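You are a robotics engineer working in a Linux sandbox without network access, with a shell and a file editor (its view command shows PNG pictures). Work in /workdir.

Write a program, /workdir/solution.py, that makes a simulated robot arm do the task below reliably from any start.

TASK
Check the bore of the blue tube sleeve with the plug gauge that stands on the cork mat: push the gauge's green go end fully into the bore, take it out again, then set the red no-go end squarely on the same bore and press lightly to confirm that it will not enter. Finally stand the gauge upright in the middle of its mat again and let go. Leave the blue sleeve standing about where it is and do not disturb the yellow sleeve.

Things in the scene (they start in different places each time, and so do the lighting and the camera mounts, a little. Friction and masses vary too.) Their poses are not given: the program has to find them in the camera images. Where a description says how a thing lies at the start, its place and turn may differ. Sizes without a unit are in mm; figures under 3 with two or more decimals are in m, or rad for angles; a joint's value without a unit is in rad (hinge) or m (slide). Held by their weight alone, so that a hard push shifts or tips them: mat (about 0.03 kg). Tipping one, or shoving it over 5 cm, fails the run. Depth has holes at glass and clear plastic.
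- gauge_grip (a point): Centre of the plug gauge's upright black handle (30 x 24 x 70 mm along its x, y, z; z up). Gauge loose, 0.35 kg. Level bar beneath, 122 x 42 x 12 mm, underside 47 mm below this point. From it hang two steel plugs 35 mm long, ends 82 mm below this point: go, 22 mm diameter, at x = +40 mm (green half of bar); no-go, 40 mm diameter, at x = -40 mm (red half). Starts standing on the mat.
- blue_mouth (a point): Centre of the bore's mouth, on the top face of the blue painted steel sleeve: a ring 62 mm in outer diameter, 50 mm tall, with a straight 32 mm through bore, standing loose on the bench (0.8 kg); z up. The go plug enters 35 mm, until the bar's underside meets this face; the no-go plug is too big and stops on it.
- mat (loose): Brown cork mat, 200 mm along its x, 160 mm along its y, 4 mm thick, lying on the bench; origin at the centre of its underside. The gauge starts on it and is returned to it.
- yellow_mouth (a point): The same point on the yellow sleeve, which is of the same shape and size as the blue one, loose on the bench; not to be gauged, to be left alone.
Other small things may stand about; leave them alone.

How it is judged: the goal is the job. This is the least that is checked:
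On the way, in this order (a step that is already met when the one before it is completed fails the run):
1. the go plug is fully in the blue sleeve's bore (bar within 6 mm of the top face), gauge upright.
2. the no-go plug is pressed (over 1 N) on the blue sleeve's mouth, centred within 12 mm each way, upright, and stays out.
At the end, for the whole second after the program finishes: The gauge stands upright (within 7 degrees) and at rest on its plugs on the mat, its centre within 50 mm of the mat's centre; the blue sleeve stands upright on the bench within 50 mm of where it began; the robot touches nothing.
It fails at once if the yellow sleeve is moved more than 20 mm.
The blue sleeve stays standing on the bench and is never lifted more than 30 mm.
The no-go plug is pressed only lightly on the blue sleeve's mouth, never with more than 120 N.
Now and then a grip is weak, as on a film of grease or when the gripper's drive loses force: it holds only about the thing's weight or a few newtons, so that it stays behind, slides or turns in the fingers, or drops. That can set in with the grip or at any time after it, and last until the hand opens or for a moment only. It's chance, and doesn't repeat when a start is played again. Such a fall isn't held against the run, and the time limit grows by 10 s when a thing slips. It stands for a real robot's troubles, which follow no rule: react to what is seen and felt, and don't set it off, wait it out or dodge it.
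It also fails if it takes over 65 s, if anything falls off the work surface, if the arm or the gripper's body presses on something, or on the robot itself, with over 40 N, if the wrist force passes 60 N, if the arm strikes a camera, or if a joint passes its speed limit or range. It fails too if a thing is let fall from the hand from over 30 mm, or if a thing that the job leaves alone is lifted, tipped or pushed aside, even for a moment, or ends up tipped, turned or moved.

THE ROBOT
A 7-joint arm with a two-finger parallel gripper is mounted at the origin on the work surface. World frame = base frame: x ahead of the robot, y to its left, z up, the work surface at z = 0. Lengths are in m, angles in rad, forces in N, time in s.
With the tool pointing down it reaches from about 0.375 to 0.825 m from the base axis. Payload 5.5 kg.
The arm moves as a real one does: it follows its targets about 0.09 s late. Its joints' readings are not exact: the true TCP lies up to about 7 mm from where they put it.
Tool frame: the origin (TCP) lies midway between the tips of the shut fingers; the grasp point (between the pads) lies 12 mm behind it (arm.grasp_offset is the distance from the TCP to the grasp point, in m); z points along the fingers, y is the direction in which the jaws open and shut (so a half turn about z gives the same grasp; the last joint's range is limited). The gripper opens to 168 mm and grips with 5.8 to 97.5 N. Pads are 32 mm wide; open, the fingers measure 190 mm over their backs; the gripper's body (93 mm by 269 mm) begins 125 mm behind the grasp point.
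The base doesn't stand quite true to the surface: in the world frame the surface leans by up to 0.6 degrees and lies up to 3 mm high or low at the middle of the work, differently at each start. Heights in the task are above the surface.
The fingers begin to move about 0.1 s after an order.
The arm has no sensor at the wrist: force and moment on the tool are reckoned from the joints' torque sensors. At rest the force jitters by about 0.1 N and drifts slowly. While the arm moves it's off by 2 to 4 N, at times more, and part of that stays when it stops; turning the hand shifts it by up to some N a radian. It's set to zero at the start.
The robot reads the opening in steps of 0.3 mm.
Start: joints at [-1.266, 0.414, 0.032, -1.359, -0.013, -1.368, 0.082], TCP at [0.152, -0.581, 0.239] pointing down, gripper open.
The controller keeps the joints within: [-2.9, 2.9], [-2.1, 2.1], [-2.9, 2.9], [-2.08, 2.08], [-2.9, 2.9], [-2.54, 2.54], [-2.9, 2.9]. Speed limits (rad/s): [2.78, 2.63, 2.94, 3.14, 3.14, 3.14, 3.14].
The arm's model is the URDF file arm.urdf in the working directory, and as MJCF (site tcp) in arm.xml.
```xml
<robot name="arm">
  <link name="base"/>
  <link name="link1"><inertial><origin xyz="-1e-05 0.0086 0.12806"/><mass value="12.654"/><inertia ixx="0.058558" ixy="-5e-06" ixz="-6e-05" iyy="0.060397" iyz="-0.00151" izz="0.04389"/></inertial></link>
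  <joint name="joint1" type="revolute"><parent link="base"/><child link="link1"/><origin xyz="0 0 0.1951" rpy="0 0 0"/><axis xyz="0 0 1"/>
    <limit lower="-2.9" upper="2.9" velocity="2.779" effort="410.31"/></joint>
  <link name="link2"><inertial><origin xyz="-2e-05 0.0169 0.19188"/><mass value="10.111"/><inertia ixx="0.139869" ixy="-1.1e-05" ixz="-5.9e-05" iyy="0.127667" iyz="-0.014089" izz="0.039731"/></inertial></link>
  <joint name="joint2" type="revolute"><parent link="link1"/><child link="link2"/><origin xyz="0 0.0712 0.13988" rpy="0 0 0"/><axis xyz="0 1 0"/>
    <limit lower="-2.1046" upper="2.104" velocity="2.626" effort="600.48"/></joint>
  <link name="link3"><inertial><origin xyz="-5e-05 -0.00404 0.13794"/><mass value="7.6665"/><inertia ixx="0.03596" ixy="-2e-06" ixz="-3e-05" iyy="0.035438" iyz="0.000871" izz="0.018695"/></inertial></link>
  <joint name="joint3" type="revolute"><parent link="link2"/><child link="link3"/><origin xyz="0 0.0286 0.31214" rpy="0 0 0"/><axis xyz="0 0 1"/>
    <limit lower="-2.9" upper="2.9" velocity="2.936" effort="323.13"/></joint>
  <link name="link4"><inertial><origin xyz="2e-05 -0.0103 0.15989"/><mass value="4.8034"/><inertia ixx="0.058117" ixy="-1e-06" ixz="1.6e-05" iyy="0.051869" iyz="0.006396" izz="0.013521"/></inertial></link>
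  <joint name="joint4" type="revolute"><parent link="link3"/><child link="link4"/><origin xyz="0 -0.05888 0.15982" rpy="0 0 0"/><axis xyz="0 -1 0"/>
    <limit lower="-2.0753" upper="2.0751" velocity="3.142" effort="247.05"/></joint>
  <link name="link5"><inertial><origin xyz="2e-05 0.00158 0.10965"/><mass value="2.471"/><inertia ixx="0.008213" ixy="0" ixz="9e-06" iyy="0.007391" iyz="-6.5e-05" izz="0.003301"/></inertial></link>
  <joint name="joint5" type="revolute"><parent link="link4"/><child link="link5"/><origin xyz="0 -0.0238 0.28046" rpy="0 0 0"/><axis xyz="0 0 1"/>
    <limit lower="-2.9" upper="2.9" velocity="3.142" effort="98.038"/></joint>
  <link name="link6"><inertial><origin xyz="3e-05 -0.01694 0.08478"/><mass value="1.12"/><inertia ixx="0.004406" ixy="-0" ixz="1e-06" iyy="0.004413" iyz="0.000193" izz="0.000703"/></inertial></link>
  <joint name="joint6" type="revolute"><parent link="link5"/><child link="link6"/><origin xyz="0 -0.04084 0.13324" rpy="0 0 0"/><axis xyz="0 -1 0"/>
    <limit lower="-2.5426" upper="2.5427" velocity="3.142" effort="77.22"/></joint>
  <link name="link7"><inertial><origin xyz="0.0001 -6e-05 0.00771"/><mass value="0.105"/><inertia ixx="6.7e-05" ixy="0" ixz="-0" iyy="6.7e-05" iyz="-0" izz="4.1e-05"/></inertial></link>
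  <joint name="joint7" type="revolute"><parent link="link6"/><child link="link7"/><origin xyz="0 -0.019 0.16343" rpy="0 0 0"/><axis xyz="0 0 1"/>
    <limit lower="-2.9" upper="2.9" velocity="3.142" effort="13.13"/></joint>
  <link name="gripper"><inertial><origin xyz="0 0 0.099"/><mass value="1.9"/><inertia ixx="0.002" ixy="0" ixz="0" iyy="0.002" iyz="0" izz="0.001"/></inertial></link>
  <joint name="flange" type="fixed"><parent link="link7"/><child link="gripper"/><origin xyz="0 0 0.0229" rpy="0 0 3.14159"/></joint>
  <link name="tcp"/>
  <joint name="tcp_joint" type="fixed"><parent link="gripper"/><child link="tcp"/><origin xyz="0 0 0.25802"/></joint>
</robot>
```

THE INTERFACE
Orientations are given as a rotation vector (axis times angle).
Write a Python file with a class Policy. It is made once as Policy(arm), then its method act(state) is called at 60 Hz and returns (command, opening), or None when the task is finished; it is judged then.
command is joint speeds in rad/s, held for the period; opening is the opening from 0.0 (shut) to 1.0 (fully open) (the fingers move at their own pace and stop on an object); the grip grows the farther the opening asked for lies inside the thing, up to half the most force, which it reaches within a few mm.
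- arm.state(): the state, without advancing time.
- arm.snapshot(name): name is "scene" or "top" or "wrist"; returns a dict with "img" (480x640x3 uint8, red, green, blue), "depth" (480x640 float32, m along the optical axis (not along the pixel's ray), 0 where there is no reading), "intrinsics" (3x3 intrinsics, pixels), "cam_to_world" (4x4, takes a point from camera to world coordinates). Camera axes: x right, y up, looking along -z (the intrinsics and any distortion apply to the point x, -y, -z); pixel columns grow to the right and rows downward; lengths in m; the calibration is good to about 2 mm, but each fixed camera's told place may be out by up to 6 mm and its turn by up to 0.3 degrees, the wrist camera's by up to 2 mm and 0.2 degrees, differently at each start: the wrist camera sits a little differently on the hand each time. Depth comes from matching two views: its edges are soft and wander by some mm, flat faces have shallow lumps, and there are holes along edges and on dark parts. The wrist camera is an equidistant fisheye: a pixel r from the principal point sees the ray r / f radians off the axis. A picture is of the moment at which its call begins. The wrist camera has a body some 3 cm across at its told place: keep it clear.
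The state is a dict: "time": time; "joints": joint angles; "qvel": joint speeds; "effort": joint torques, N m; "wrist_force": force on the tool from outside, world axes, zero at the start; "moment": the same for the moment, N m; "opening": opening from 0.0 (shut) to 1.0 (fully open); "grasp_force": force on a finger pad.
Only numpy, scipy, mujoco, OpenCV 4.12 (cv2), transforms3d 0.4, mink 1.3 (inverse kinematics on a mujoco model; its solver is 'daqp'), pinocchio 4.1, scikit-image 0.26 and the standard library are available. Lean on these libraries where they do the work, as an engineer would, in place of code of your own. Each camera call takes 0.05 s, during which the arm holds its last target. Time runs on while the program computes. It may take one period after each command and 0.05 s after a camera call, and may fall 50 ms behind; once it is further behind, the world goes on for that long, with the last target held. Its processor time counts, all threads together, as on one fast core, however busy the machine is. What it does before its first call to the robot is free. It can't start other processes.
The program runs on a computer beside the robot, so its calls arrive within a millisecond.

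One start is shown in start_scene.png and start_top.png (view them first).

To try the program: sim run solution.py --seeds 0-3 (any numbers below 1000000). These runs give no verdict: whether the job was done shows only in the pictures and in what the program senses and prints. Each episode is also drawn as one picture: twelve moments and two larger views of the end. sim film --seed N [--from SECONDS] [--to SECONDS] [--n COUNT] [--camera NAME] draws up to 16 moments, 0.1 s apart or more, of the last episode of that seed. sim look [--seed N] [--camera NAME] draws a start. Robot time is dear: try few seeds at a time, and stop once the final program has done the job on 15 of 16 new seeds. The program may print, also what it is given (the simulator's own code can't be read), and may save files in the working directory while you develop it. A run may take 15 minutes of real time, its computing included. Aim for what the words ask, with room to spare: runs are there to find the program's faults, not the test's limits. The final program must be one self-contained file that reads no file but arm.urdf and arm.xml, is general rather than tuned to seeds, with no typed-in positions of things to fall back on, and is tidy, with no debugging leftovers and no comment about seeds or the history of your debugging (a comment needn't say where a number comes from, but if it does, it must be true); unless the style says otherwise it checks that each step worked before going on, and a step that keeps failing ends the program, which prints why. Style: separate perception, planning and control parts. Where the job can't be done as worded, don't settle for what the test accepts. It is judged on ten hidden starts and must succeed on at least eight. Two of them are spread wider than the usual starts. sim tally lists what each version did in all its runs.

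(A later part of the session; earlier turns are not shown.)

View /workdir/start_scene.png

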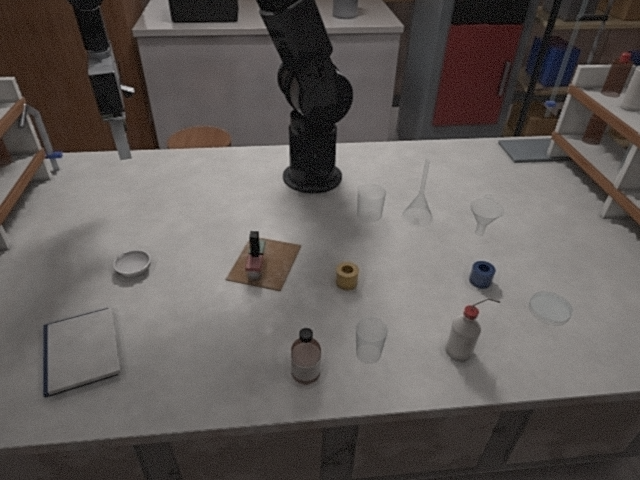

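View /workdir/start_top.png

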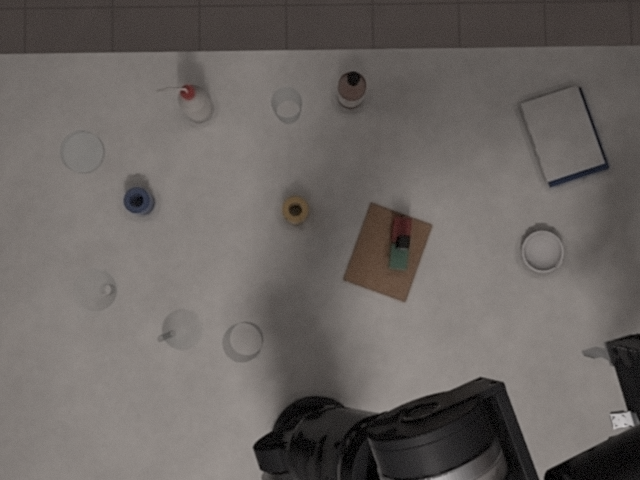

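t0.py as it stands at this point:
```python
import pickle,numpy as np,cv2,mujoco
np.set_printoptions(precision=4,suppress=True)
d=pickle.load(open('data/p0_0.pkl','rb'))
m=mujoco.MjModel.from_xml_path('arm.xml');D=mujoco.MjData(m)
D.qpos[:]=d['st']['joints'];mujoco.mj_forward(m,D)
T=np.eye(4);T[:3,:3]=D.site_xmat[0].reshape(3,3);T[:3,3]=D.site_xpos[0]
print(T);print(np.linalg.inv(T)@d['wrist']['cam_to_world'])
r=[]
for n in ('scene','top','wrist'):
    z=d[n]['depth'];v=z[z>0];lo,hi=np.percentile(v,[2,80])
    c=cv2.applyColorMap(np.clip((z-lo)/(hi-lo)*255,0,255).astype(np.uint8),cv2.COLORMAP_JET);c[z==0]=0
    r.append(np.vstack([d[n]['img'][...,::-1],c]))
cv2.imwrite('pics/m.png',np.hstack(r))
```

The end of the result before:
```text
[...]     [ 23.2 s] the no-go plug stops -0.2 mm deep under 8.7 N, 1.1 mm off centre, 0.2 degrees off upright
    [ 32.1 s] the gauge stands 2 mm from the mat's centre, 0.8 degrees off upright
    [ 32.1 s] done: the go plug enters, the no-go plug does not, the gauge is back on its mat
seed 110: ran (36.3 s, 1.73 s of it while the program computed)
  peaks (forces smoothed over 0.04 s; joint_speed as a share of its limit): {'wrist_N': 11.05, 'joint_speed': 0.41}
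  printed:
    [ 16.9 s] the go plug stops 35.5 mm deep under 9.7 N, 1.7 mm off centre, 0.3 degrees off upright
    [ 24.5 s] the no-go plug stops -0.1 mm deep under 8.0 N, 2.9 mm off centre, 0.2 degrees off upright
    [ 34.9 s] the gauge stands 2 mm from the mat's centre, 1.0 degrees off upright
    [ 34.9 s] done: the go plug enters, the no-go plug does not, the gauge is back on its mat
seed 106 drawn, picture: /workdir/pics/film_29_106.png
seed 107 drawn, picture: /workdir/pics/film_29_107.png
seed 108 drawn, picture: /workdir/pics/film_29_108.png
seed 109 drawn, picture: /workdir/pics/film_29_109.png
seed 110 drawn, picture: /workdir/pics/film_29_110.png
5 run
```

```bash
cd /workdir; sim run solution.py --seeds 111-115; python3 - <<'E'
import cv2,glob,numpy as np
T=[]
for s in range(100,116):
    im=cv2.imread(glob.glob(f'pics/film_*_{s}.png')[0]);a=im[:225,:300];b=im[450:675,900:]
    d=np.clip(cv2.absdiff(cv2.blur(a,(2,2)),cv2.blur(b,(2,2))).astype(int)*4,0,255).astype(np.uint8)
    t=np.hstack([cv2.resize(x[65:195,20:280],None,fx=1.3,fy=1.3) for x in (a,b,d)]);cv2.putText(t,str(s),(3,20),0,.7,(0,255,255),2);T.append(t)
cv2.imwrite('pics/m.png',np.vstack([np.hstack(T[i:i+2]) for i in range(0,16,2)]))
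E
sim tally
```

View /workdir/pics/m.png

```text
seed 111: ran (38.72 s, 1.62 s of it while the program computed)
  peaks (forces smoothed over 0.04 s; joint_speed as a share of its limit): {'wrist_N': 11.43, 'joint_speed': 0.41}
  printed:
    [ 17.3 s] the go plug stops 34.8 mm deep under 12.2 N, 1.0 mm off centre, 0.1 degrees off upright
    [ 26.2 s] the no-go plug stops 0.6 mm deep under 11.0 N, 0.5 mm off centre, 0.1 degrees off upright
    [ 37.3 s] the gauge stands 1 mm from the mat's centre, 0.6 degrees off upright
    [ 37.3 s] done: the go plug enters, the no-go plug does not, the gauge is back on its mat
seed 112: ran (32.62 s, 1.54 s of it while the program computed)
  peaks (forces smoothed over 0.04 s; joint_speed as a share of its limit): {'wrist_N': 6.93, 'joint_speed': 0.41}
  printed:
    [ 15.1 s] the go plug stops 35.2 mm deep under 8.5 N, 0.5 mm off centre, 0.2 degrees off upright
    [ 22.1 s] the no-go plug stops -0.0 mm deep under 8.1 N, 1.3 mm off centre, 0.3 degrees off upright
    [ 31.2 s] the gauge stands 1 mm from the mat's centre, 0.7 degrees off upright
    [ 31.2 s] done: the go plug enters, the no-go plug does not, the gauge is back on its mat
seed 113: ran (31.47 s, 1.5 s of it while the program computed)
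  peaks (forces smoothed over 0.04 s; joint_speed as a share of its limit): {'wrist_N': 8.48, 'joint_speed': 0.38}
  printed:
    [ 14.8 s] the go plug stops 35.1 mm deep under 9.3 N, 0.4 mm off centre, 0.3 degrees off upright
    [ 21.6 s] the no-go plug stops -0.1 mm deep under 9.0 N, 0.4 mm off centre, 0.2 degrees off upright
    [ 30.0 s] the gauge stands 1 mm from the mat's centre, 0.2 degrees off upright
    [ 30.0 s] done: the go plug enters, the no-go plug does not, the gauge is back on its mat
seed 114: ran (38.27 s, 1.7 s of it while the program computed)
  peaks (forces smoothed over 0.04 s; joint_speed as a share of its limit): {'wrist_N': 7.42, 'joint_speed': 0.32}
  printed:
    [  6.3 s] go check: the grip gave way (10 mm, 0 N)
    [ 20.9 s] the go plug stops 35.5 mm deep under 8.0 N, 1.2 mm off centre, 0.4 degrees off upright
    [ 27.9 s] the no-go plug stops 0.5 mm deep under 8.4 N, 0.8 mm off centre, 0.1 degrees off upright
    [ 36.8 s] the gauge stands 2 mm from the mat's centre, 0.8 degrees off upright
    [ 36.8 s] done: the go plug enters, the no-go plug does not, the gauge is back on its mat
seed 115: ran (36.63 s, 1.52 s of it while the program computed)
  peaks (forces smoothed over 0.04 s; joint_speed as a share of its limit): {'wrist_N': 9.2, 'joint_speed': 0.43}
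  printed:
    [ 17.3 s] the go plug stops 35.3 mm deep under 10.0 N, 1.5 mm off centre, 0.1 degrees off upright
    [ 24.6 s] the no-go plug stops 0.3 mm deep under 9.2 N, 1.0 mm off centre, 0.4 degrees off upright
    [ 35.2 s] the gauge stands 3 mm from the mat's centre, 0.1 degrees off upright
    [ 35.2 s] done: the go plug enters, the no-go plug does not, the gauge is back on its mat
seed 111 drawn, picture: /workdir/pics/film_34_111.png
seed 112 drawn, picture: /workdir/pics/film_34_112.png
seed 113 drawn, picture: /workdir/pics/film_34_113.png
seed 114 drawn, picture: /workdir/pics/film_34_114.png
seed 115 drawn, picture: /workdir/pics/film_34_115.png
5 run
versions 1-2: 2 runs
version 3, dev.py: 6 runs, on seeds 2-7; peak wrist force 11 N, highest fall 0 mm, largest shift of a thing to be left alone 0 mm
version 4, iA.py: 1 runs, on seeds 2; peak wrist force 9 N, highest fall 32 mm, largest shift of a thing to be left alone 0 mm
version 5, iB.py: 1 runs, on seeds 4; peak wrist force 11 N, highest fall 20 mm, largest shift of a thing to be left alone 0 mm
version 6, iC.py: 1 runs, on seeds 6; peak wrist force 13 N, highest fall 4 mm, largest shift of a thing to be left alone 0 mm
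version 7, iB.py: 1 runs, on seeds 10; peak wrist force 13 N, highest fall 12 mm, largest shift of a thing to be left alone 0 mm
version 8, iC.py: 1 runs, on seeds 11; peak wrist force 14 N, highest fall 6 mm, largest shift of a thing to be left alone 12 mm
version 9, iD.py: 1 runs, on seeds 12; peak wrist force 52 N, highest fall 26 mm, largest shift of a thing to be left alone 42 mm
version 10, iD.py: 1 runs, on seeds 12; peak wrist force 20 N, highest fall 0 mm, largest shift of a thing to be left alone 0 mm
version 11, iE.py: 1 runs, on seeds 13; peak wrist force 10 N, highest fall 4 mm, largest shift of a thing to be left alone 0 mm
version 12, iF.py: 1 runs, on seeds 14; peak wrist force 11 N, highest fall 0 mm, largest shift of a thing to be left alone 0 mm
version 13, iG.py: 1 runs, on seeds 15; peak wrist force 20 N, highest fall 17 mm, largest shift of a thing to be left alone 0 mm
version 14, solution.py as it stands: 16 runs, on seeds 100-115; peak wrist force 11 N, highest fall 0 mm, largest shift of a thing to be left alone 0 mm
```

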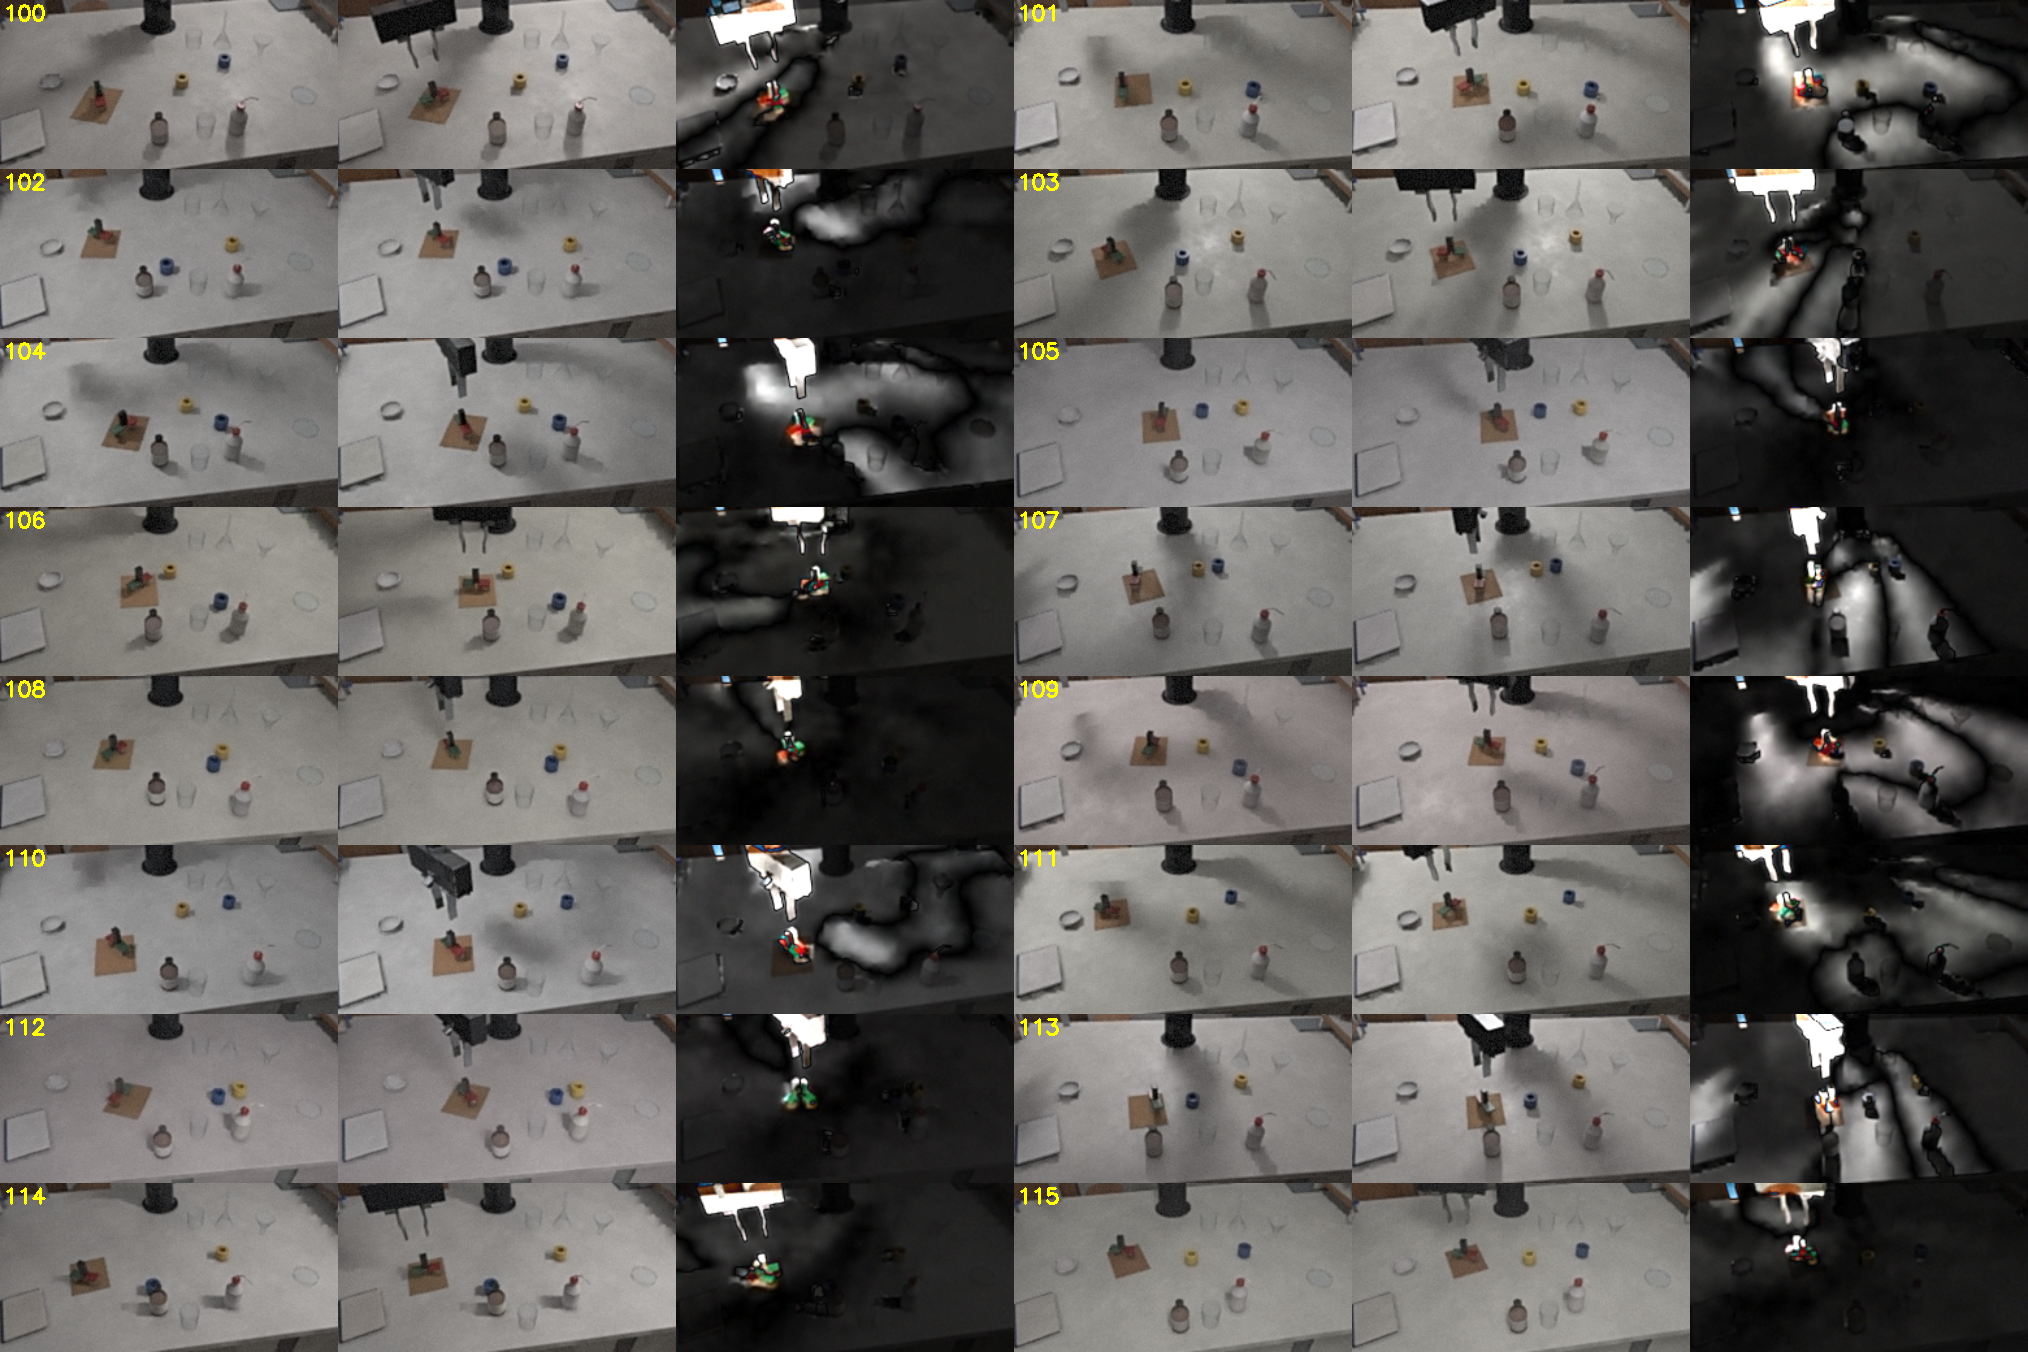

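```bash
cd /workdir; sim look --seed 11 --camera top; python3 show.py 4bb24 4 5 6 7 8 9 10 11 12 13 14 15; sim film --seed 11 --from 9.9 --to 28 --n 16 --camera top; python3 - <<'E'
import cv2,numpy as np
a=cv2.imread('pics/look_11.png');b=cv2.resize(cv2.imread('pics/film_13_11.png')[675:,600:],(640,480))
cv2.imwrite('pics/m2.png',np.hstack([a,b,np.clip(cv2.absdiff(a,b).astype(int)*4,0,255).astype(np.uint8)]))
E
```

View /workdir/pics/m2.png

View /workdir/pics/m.png

```text
picture: /workdir/pics/look_7.png
4 6.1 hold [ -0.9   0.9 -19.2] rot [ 0.1 -0.  -0.2] world [ 423.1 -297.9  146.7] tilt 0.3 gf 48.7 gap 29.8
5 9.2 hold [ -0.6   0.5 -19.2] rot [ 0.1 -0.   0.2] world [418.6 138.1 142.6] tilt 0.2 mouth [503.1 150.7  48.2] h 50.1 gf 48.7 gap 29.8
6 10.7 hold [ 8.8 11.4  2.3] rot [  7.3 -25.5   1.4] world [495.6  99.4 118.7] tilt 26.4 gf 0.4 gap 69.9
7 13.3 hold [ 7.5 -6.5 15. ] rot [  7.8 -22.3   0.1] world [561.7  96.6 132.6] tilt 23.6 gf 43.4 gap 35.6
8 16.6 hold [ 7.5 -6.7 14.9] rot [  8.1 -22.2  -0.3] world [562.7  98.   95.6] tilt 23.5 gf 43.8 gap 35.6
9 18.2 hold [  4.1  -9.1 137.4] rot [-0.3 -0.1 -1.5] world [558.7 102.   80.4] tilt 0.3 mouth [507.4 162.2  47.5] h 49.8 gf 0.0 gap 69.9
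10 21.0 hold [ -0.1   0.4 -19.2] rot [ 0.2  0.  -0.2] world [559.  101.8  80.5] tilt 0.1 gf 21.5 gap 30.0
11 21.6 hold [ -0.1   0.5 -19.2] rot [ 0.1 -0.  -0. ] world [559.  101.8  80.5] tilt 0.3 gf 12.0 gap 30.0
12 23.3 hold [ -0.5   0.3 138.8] rot [0.1 0.  0.3] world [558.8 102.3  80.4] tilt 0.3 mouth [507.6 162.7  47.5] h 49.8 gf 0.0 gap 69.9
13 26.3 hold [ -0.1  -0.1 -19.3] rot [ 0.3  0.1 -0.3] world [559.3 102.5  80.5] tilt 0.1 gf 48.8 gap 29.8
14 27.7 hold [ -0.2   0.  -19.2] rot [ 0.   0.1 -0.5] world [558.8 102.4 145.6] tilt 0.3 gf 48.7 gap 29.8
15 29.5 hold [ -0.1   0.6 -19.3] rot [ 0.3  0.1 -0.1] world [421.3 114.6 145.7] tilt 0.1 mouth [506.7 161.   48.2] h 50.0 gf 48.7 gap 29.8
picture: /workdir/pics/part_2_11.png
[ WARN:0@0.008] global loadsave.cpp:275 findDecoder imread_('pics/look_11.png'): can't open/read file: check file path/integrity
Traceback (most recent call last):
  File "<stdin>", line 3, in <module>
cv2.error: OpenCV(4.12.0) /io/opencv/modules/core/src/arithm.cpp:1155: error: (-215:Assertion failed) src1.empty() == src2.empty() in function 'absdiff'
```

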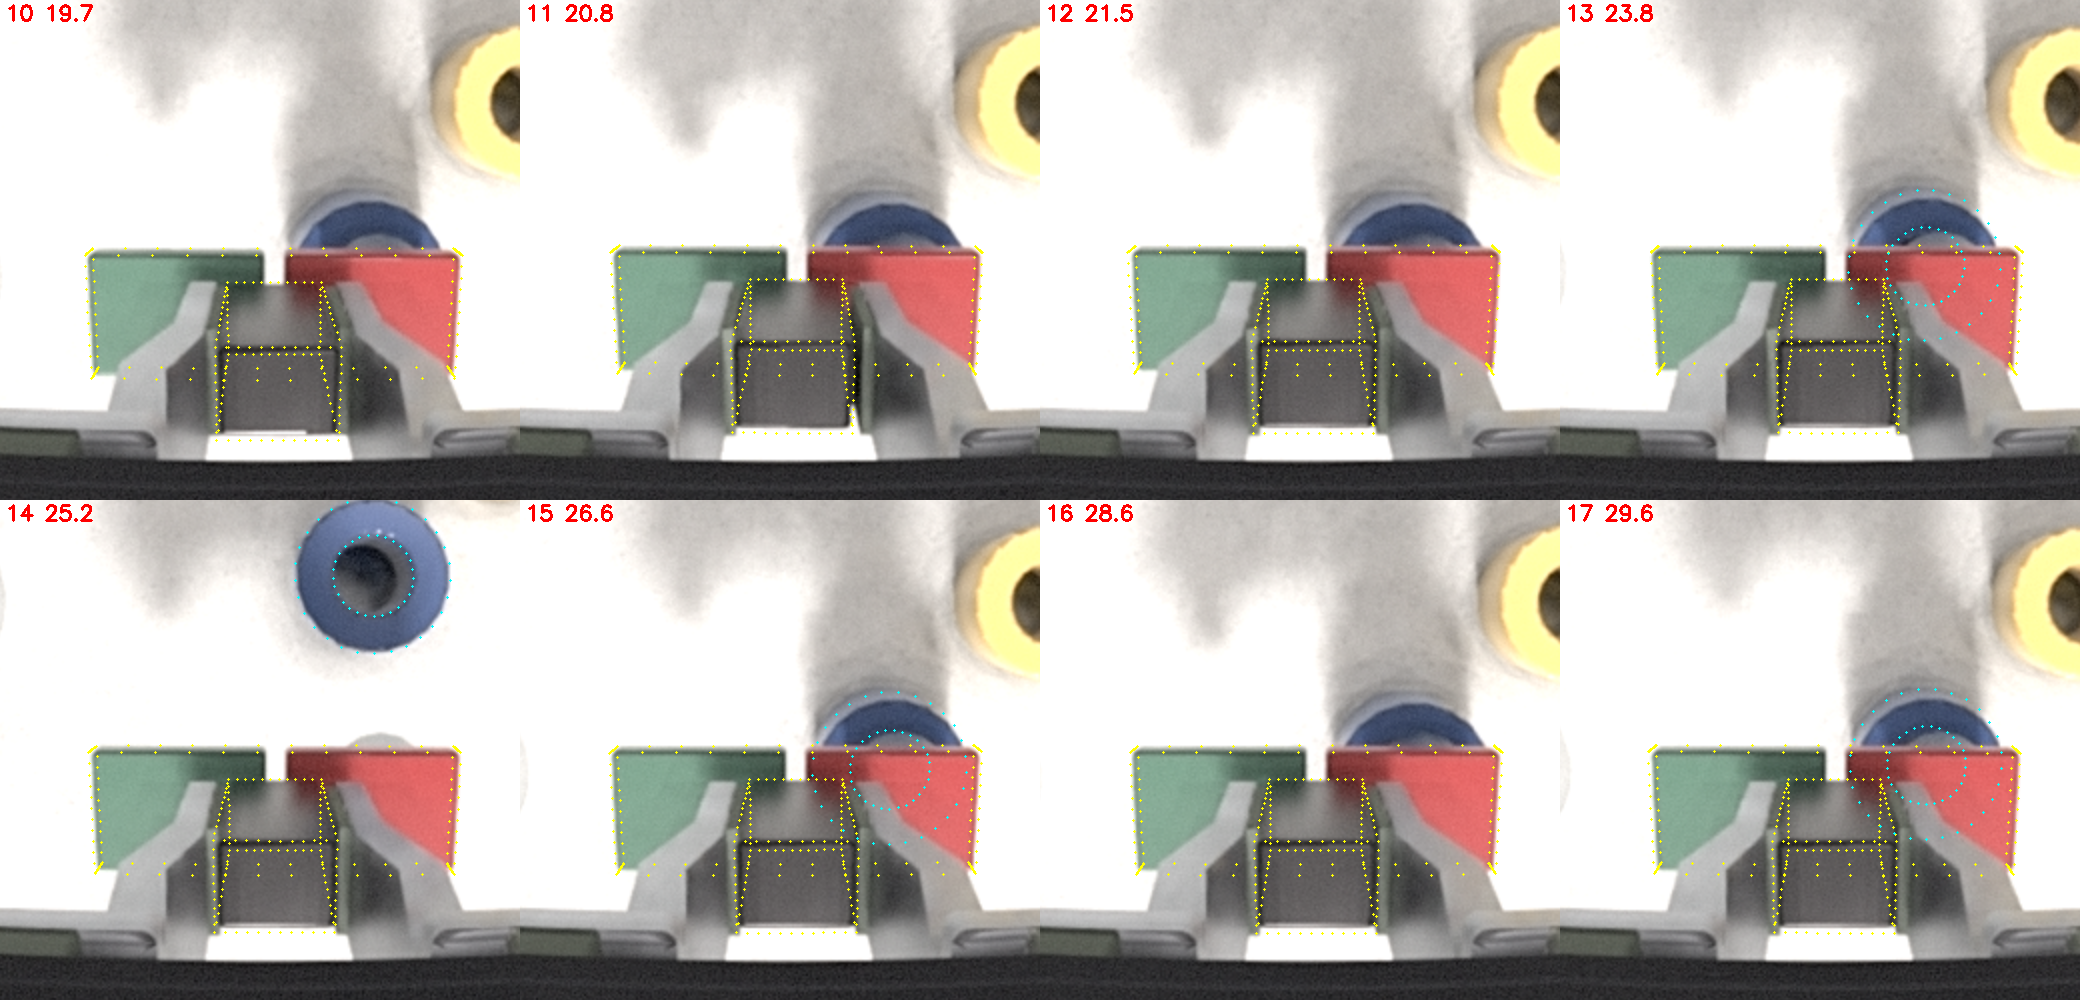

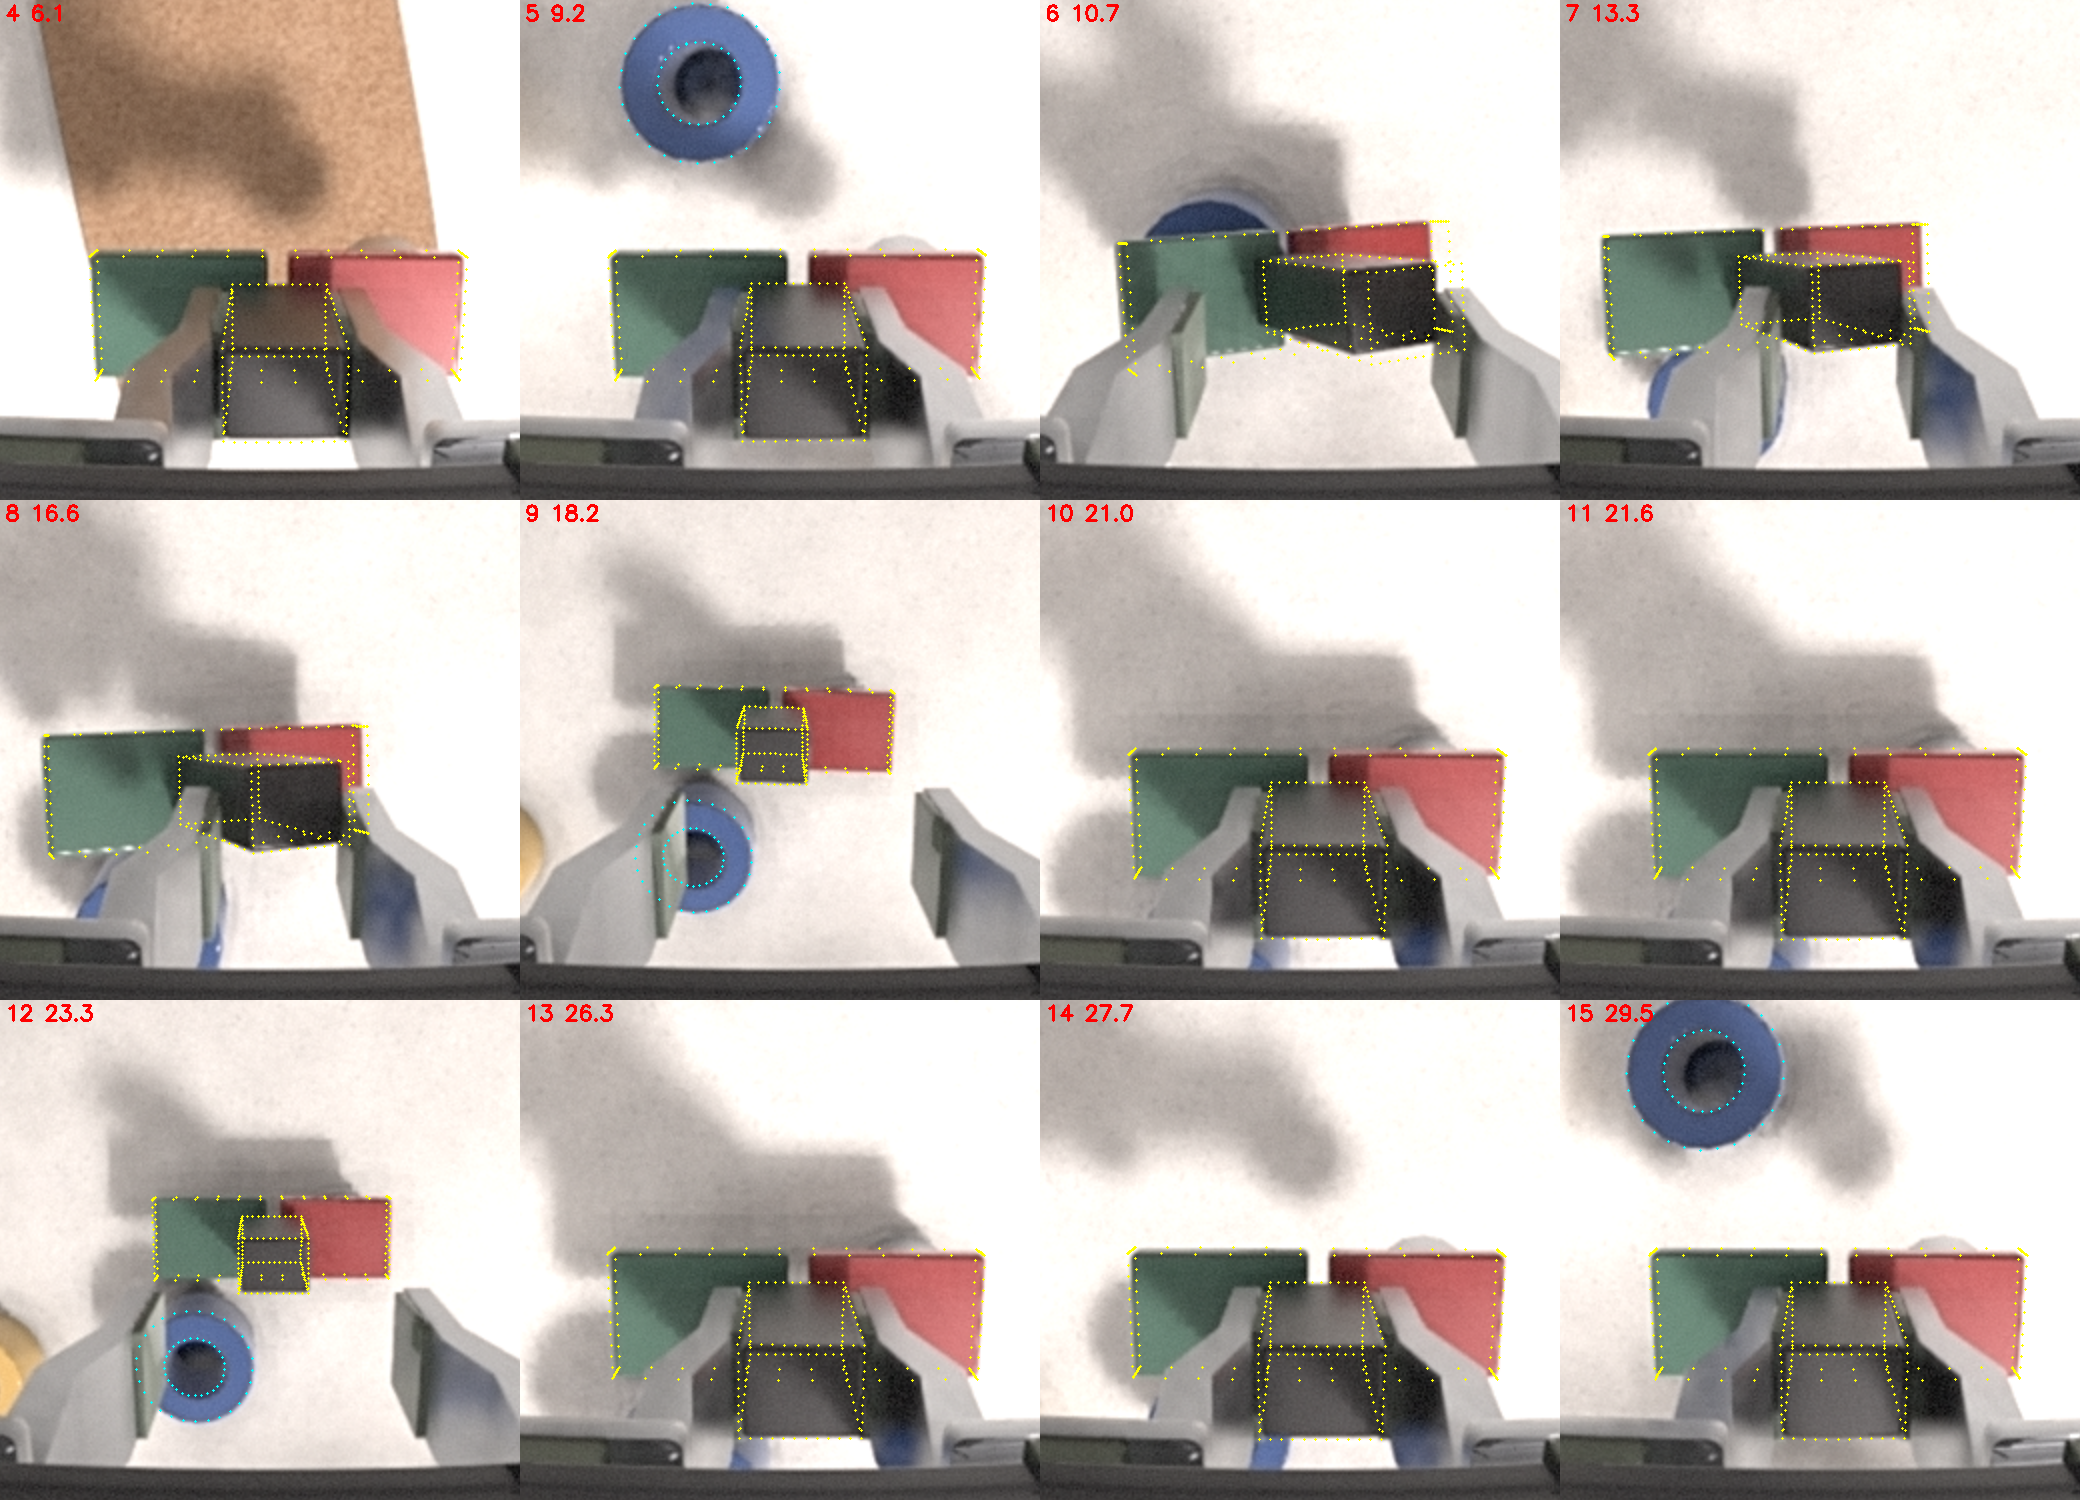

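View /workdir/pics/film_14_12.png

```bash
cd /workdir; mkdir -p dev && mv dev.py i?.py inj.py ed.py edit.py t?.py tr.py show.py probe0.py logtail.py data dev/; rm -rf __pycache__; ls; grep -n -i "seed\|debug\|pickle\|open(" solution.py; sim tally | tail -1
```

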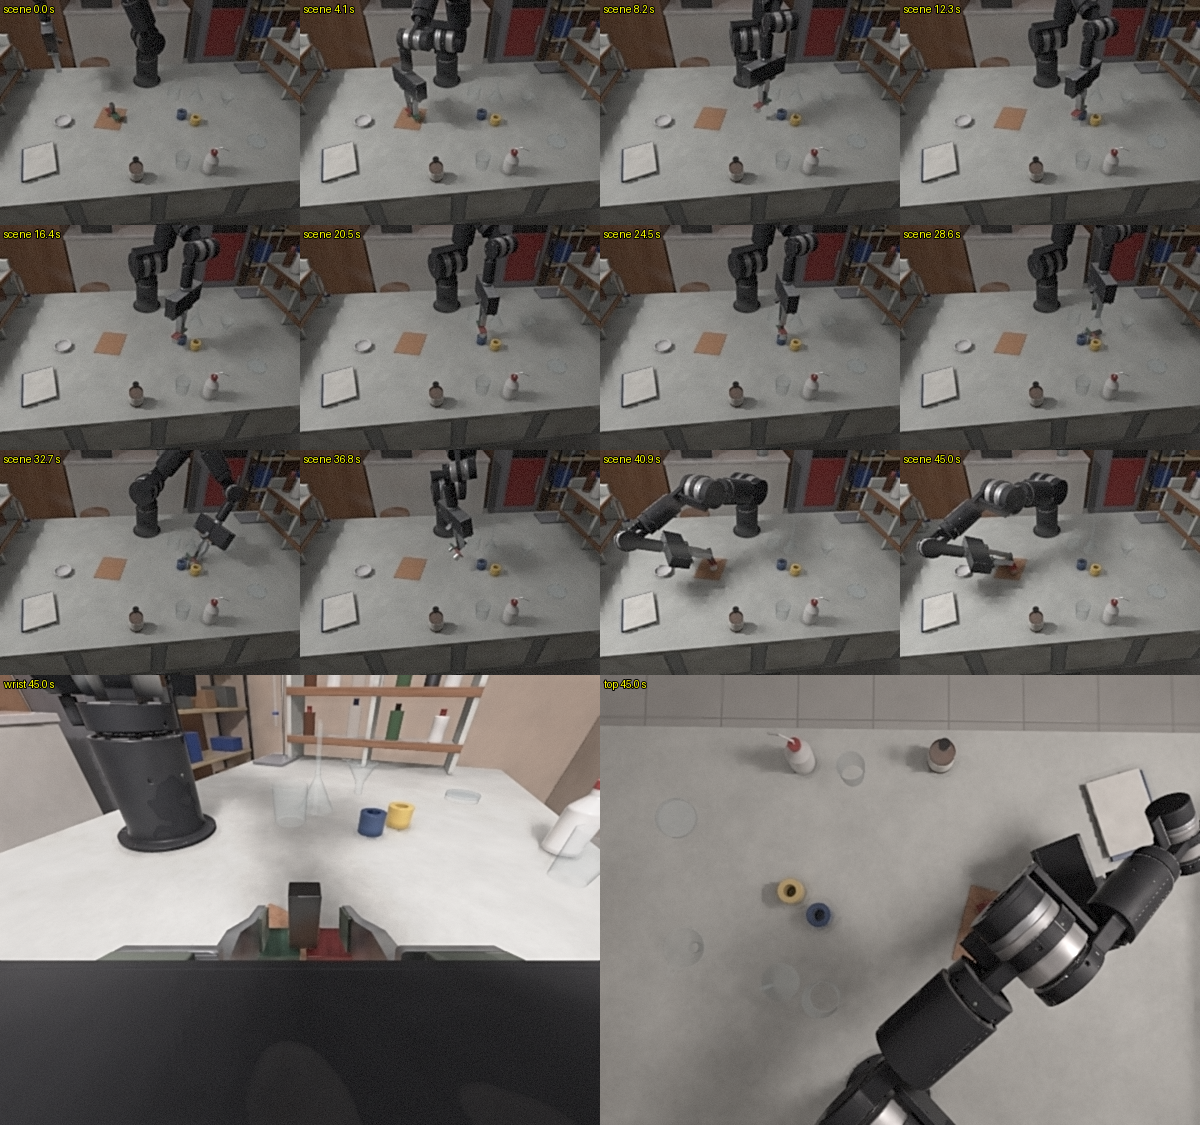

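```text
arm.urdf
arm.xml
dev
pics
solution.py
start_scene.png
start_top.png
version 14, solution.py as it stands: 16 runs, on seeds 100-115; peak wrist force 11 N, highest fall 0 mm, largest shift of a thing to be left alone 0 mm
mv: cannot stat 'tr.py': No such file or directory
```

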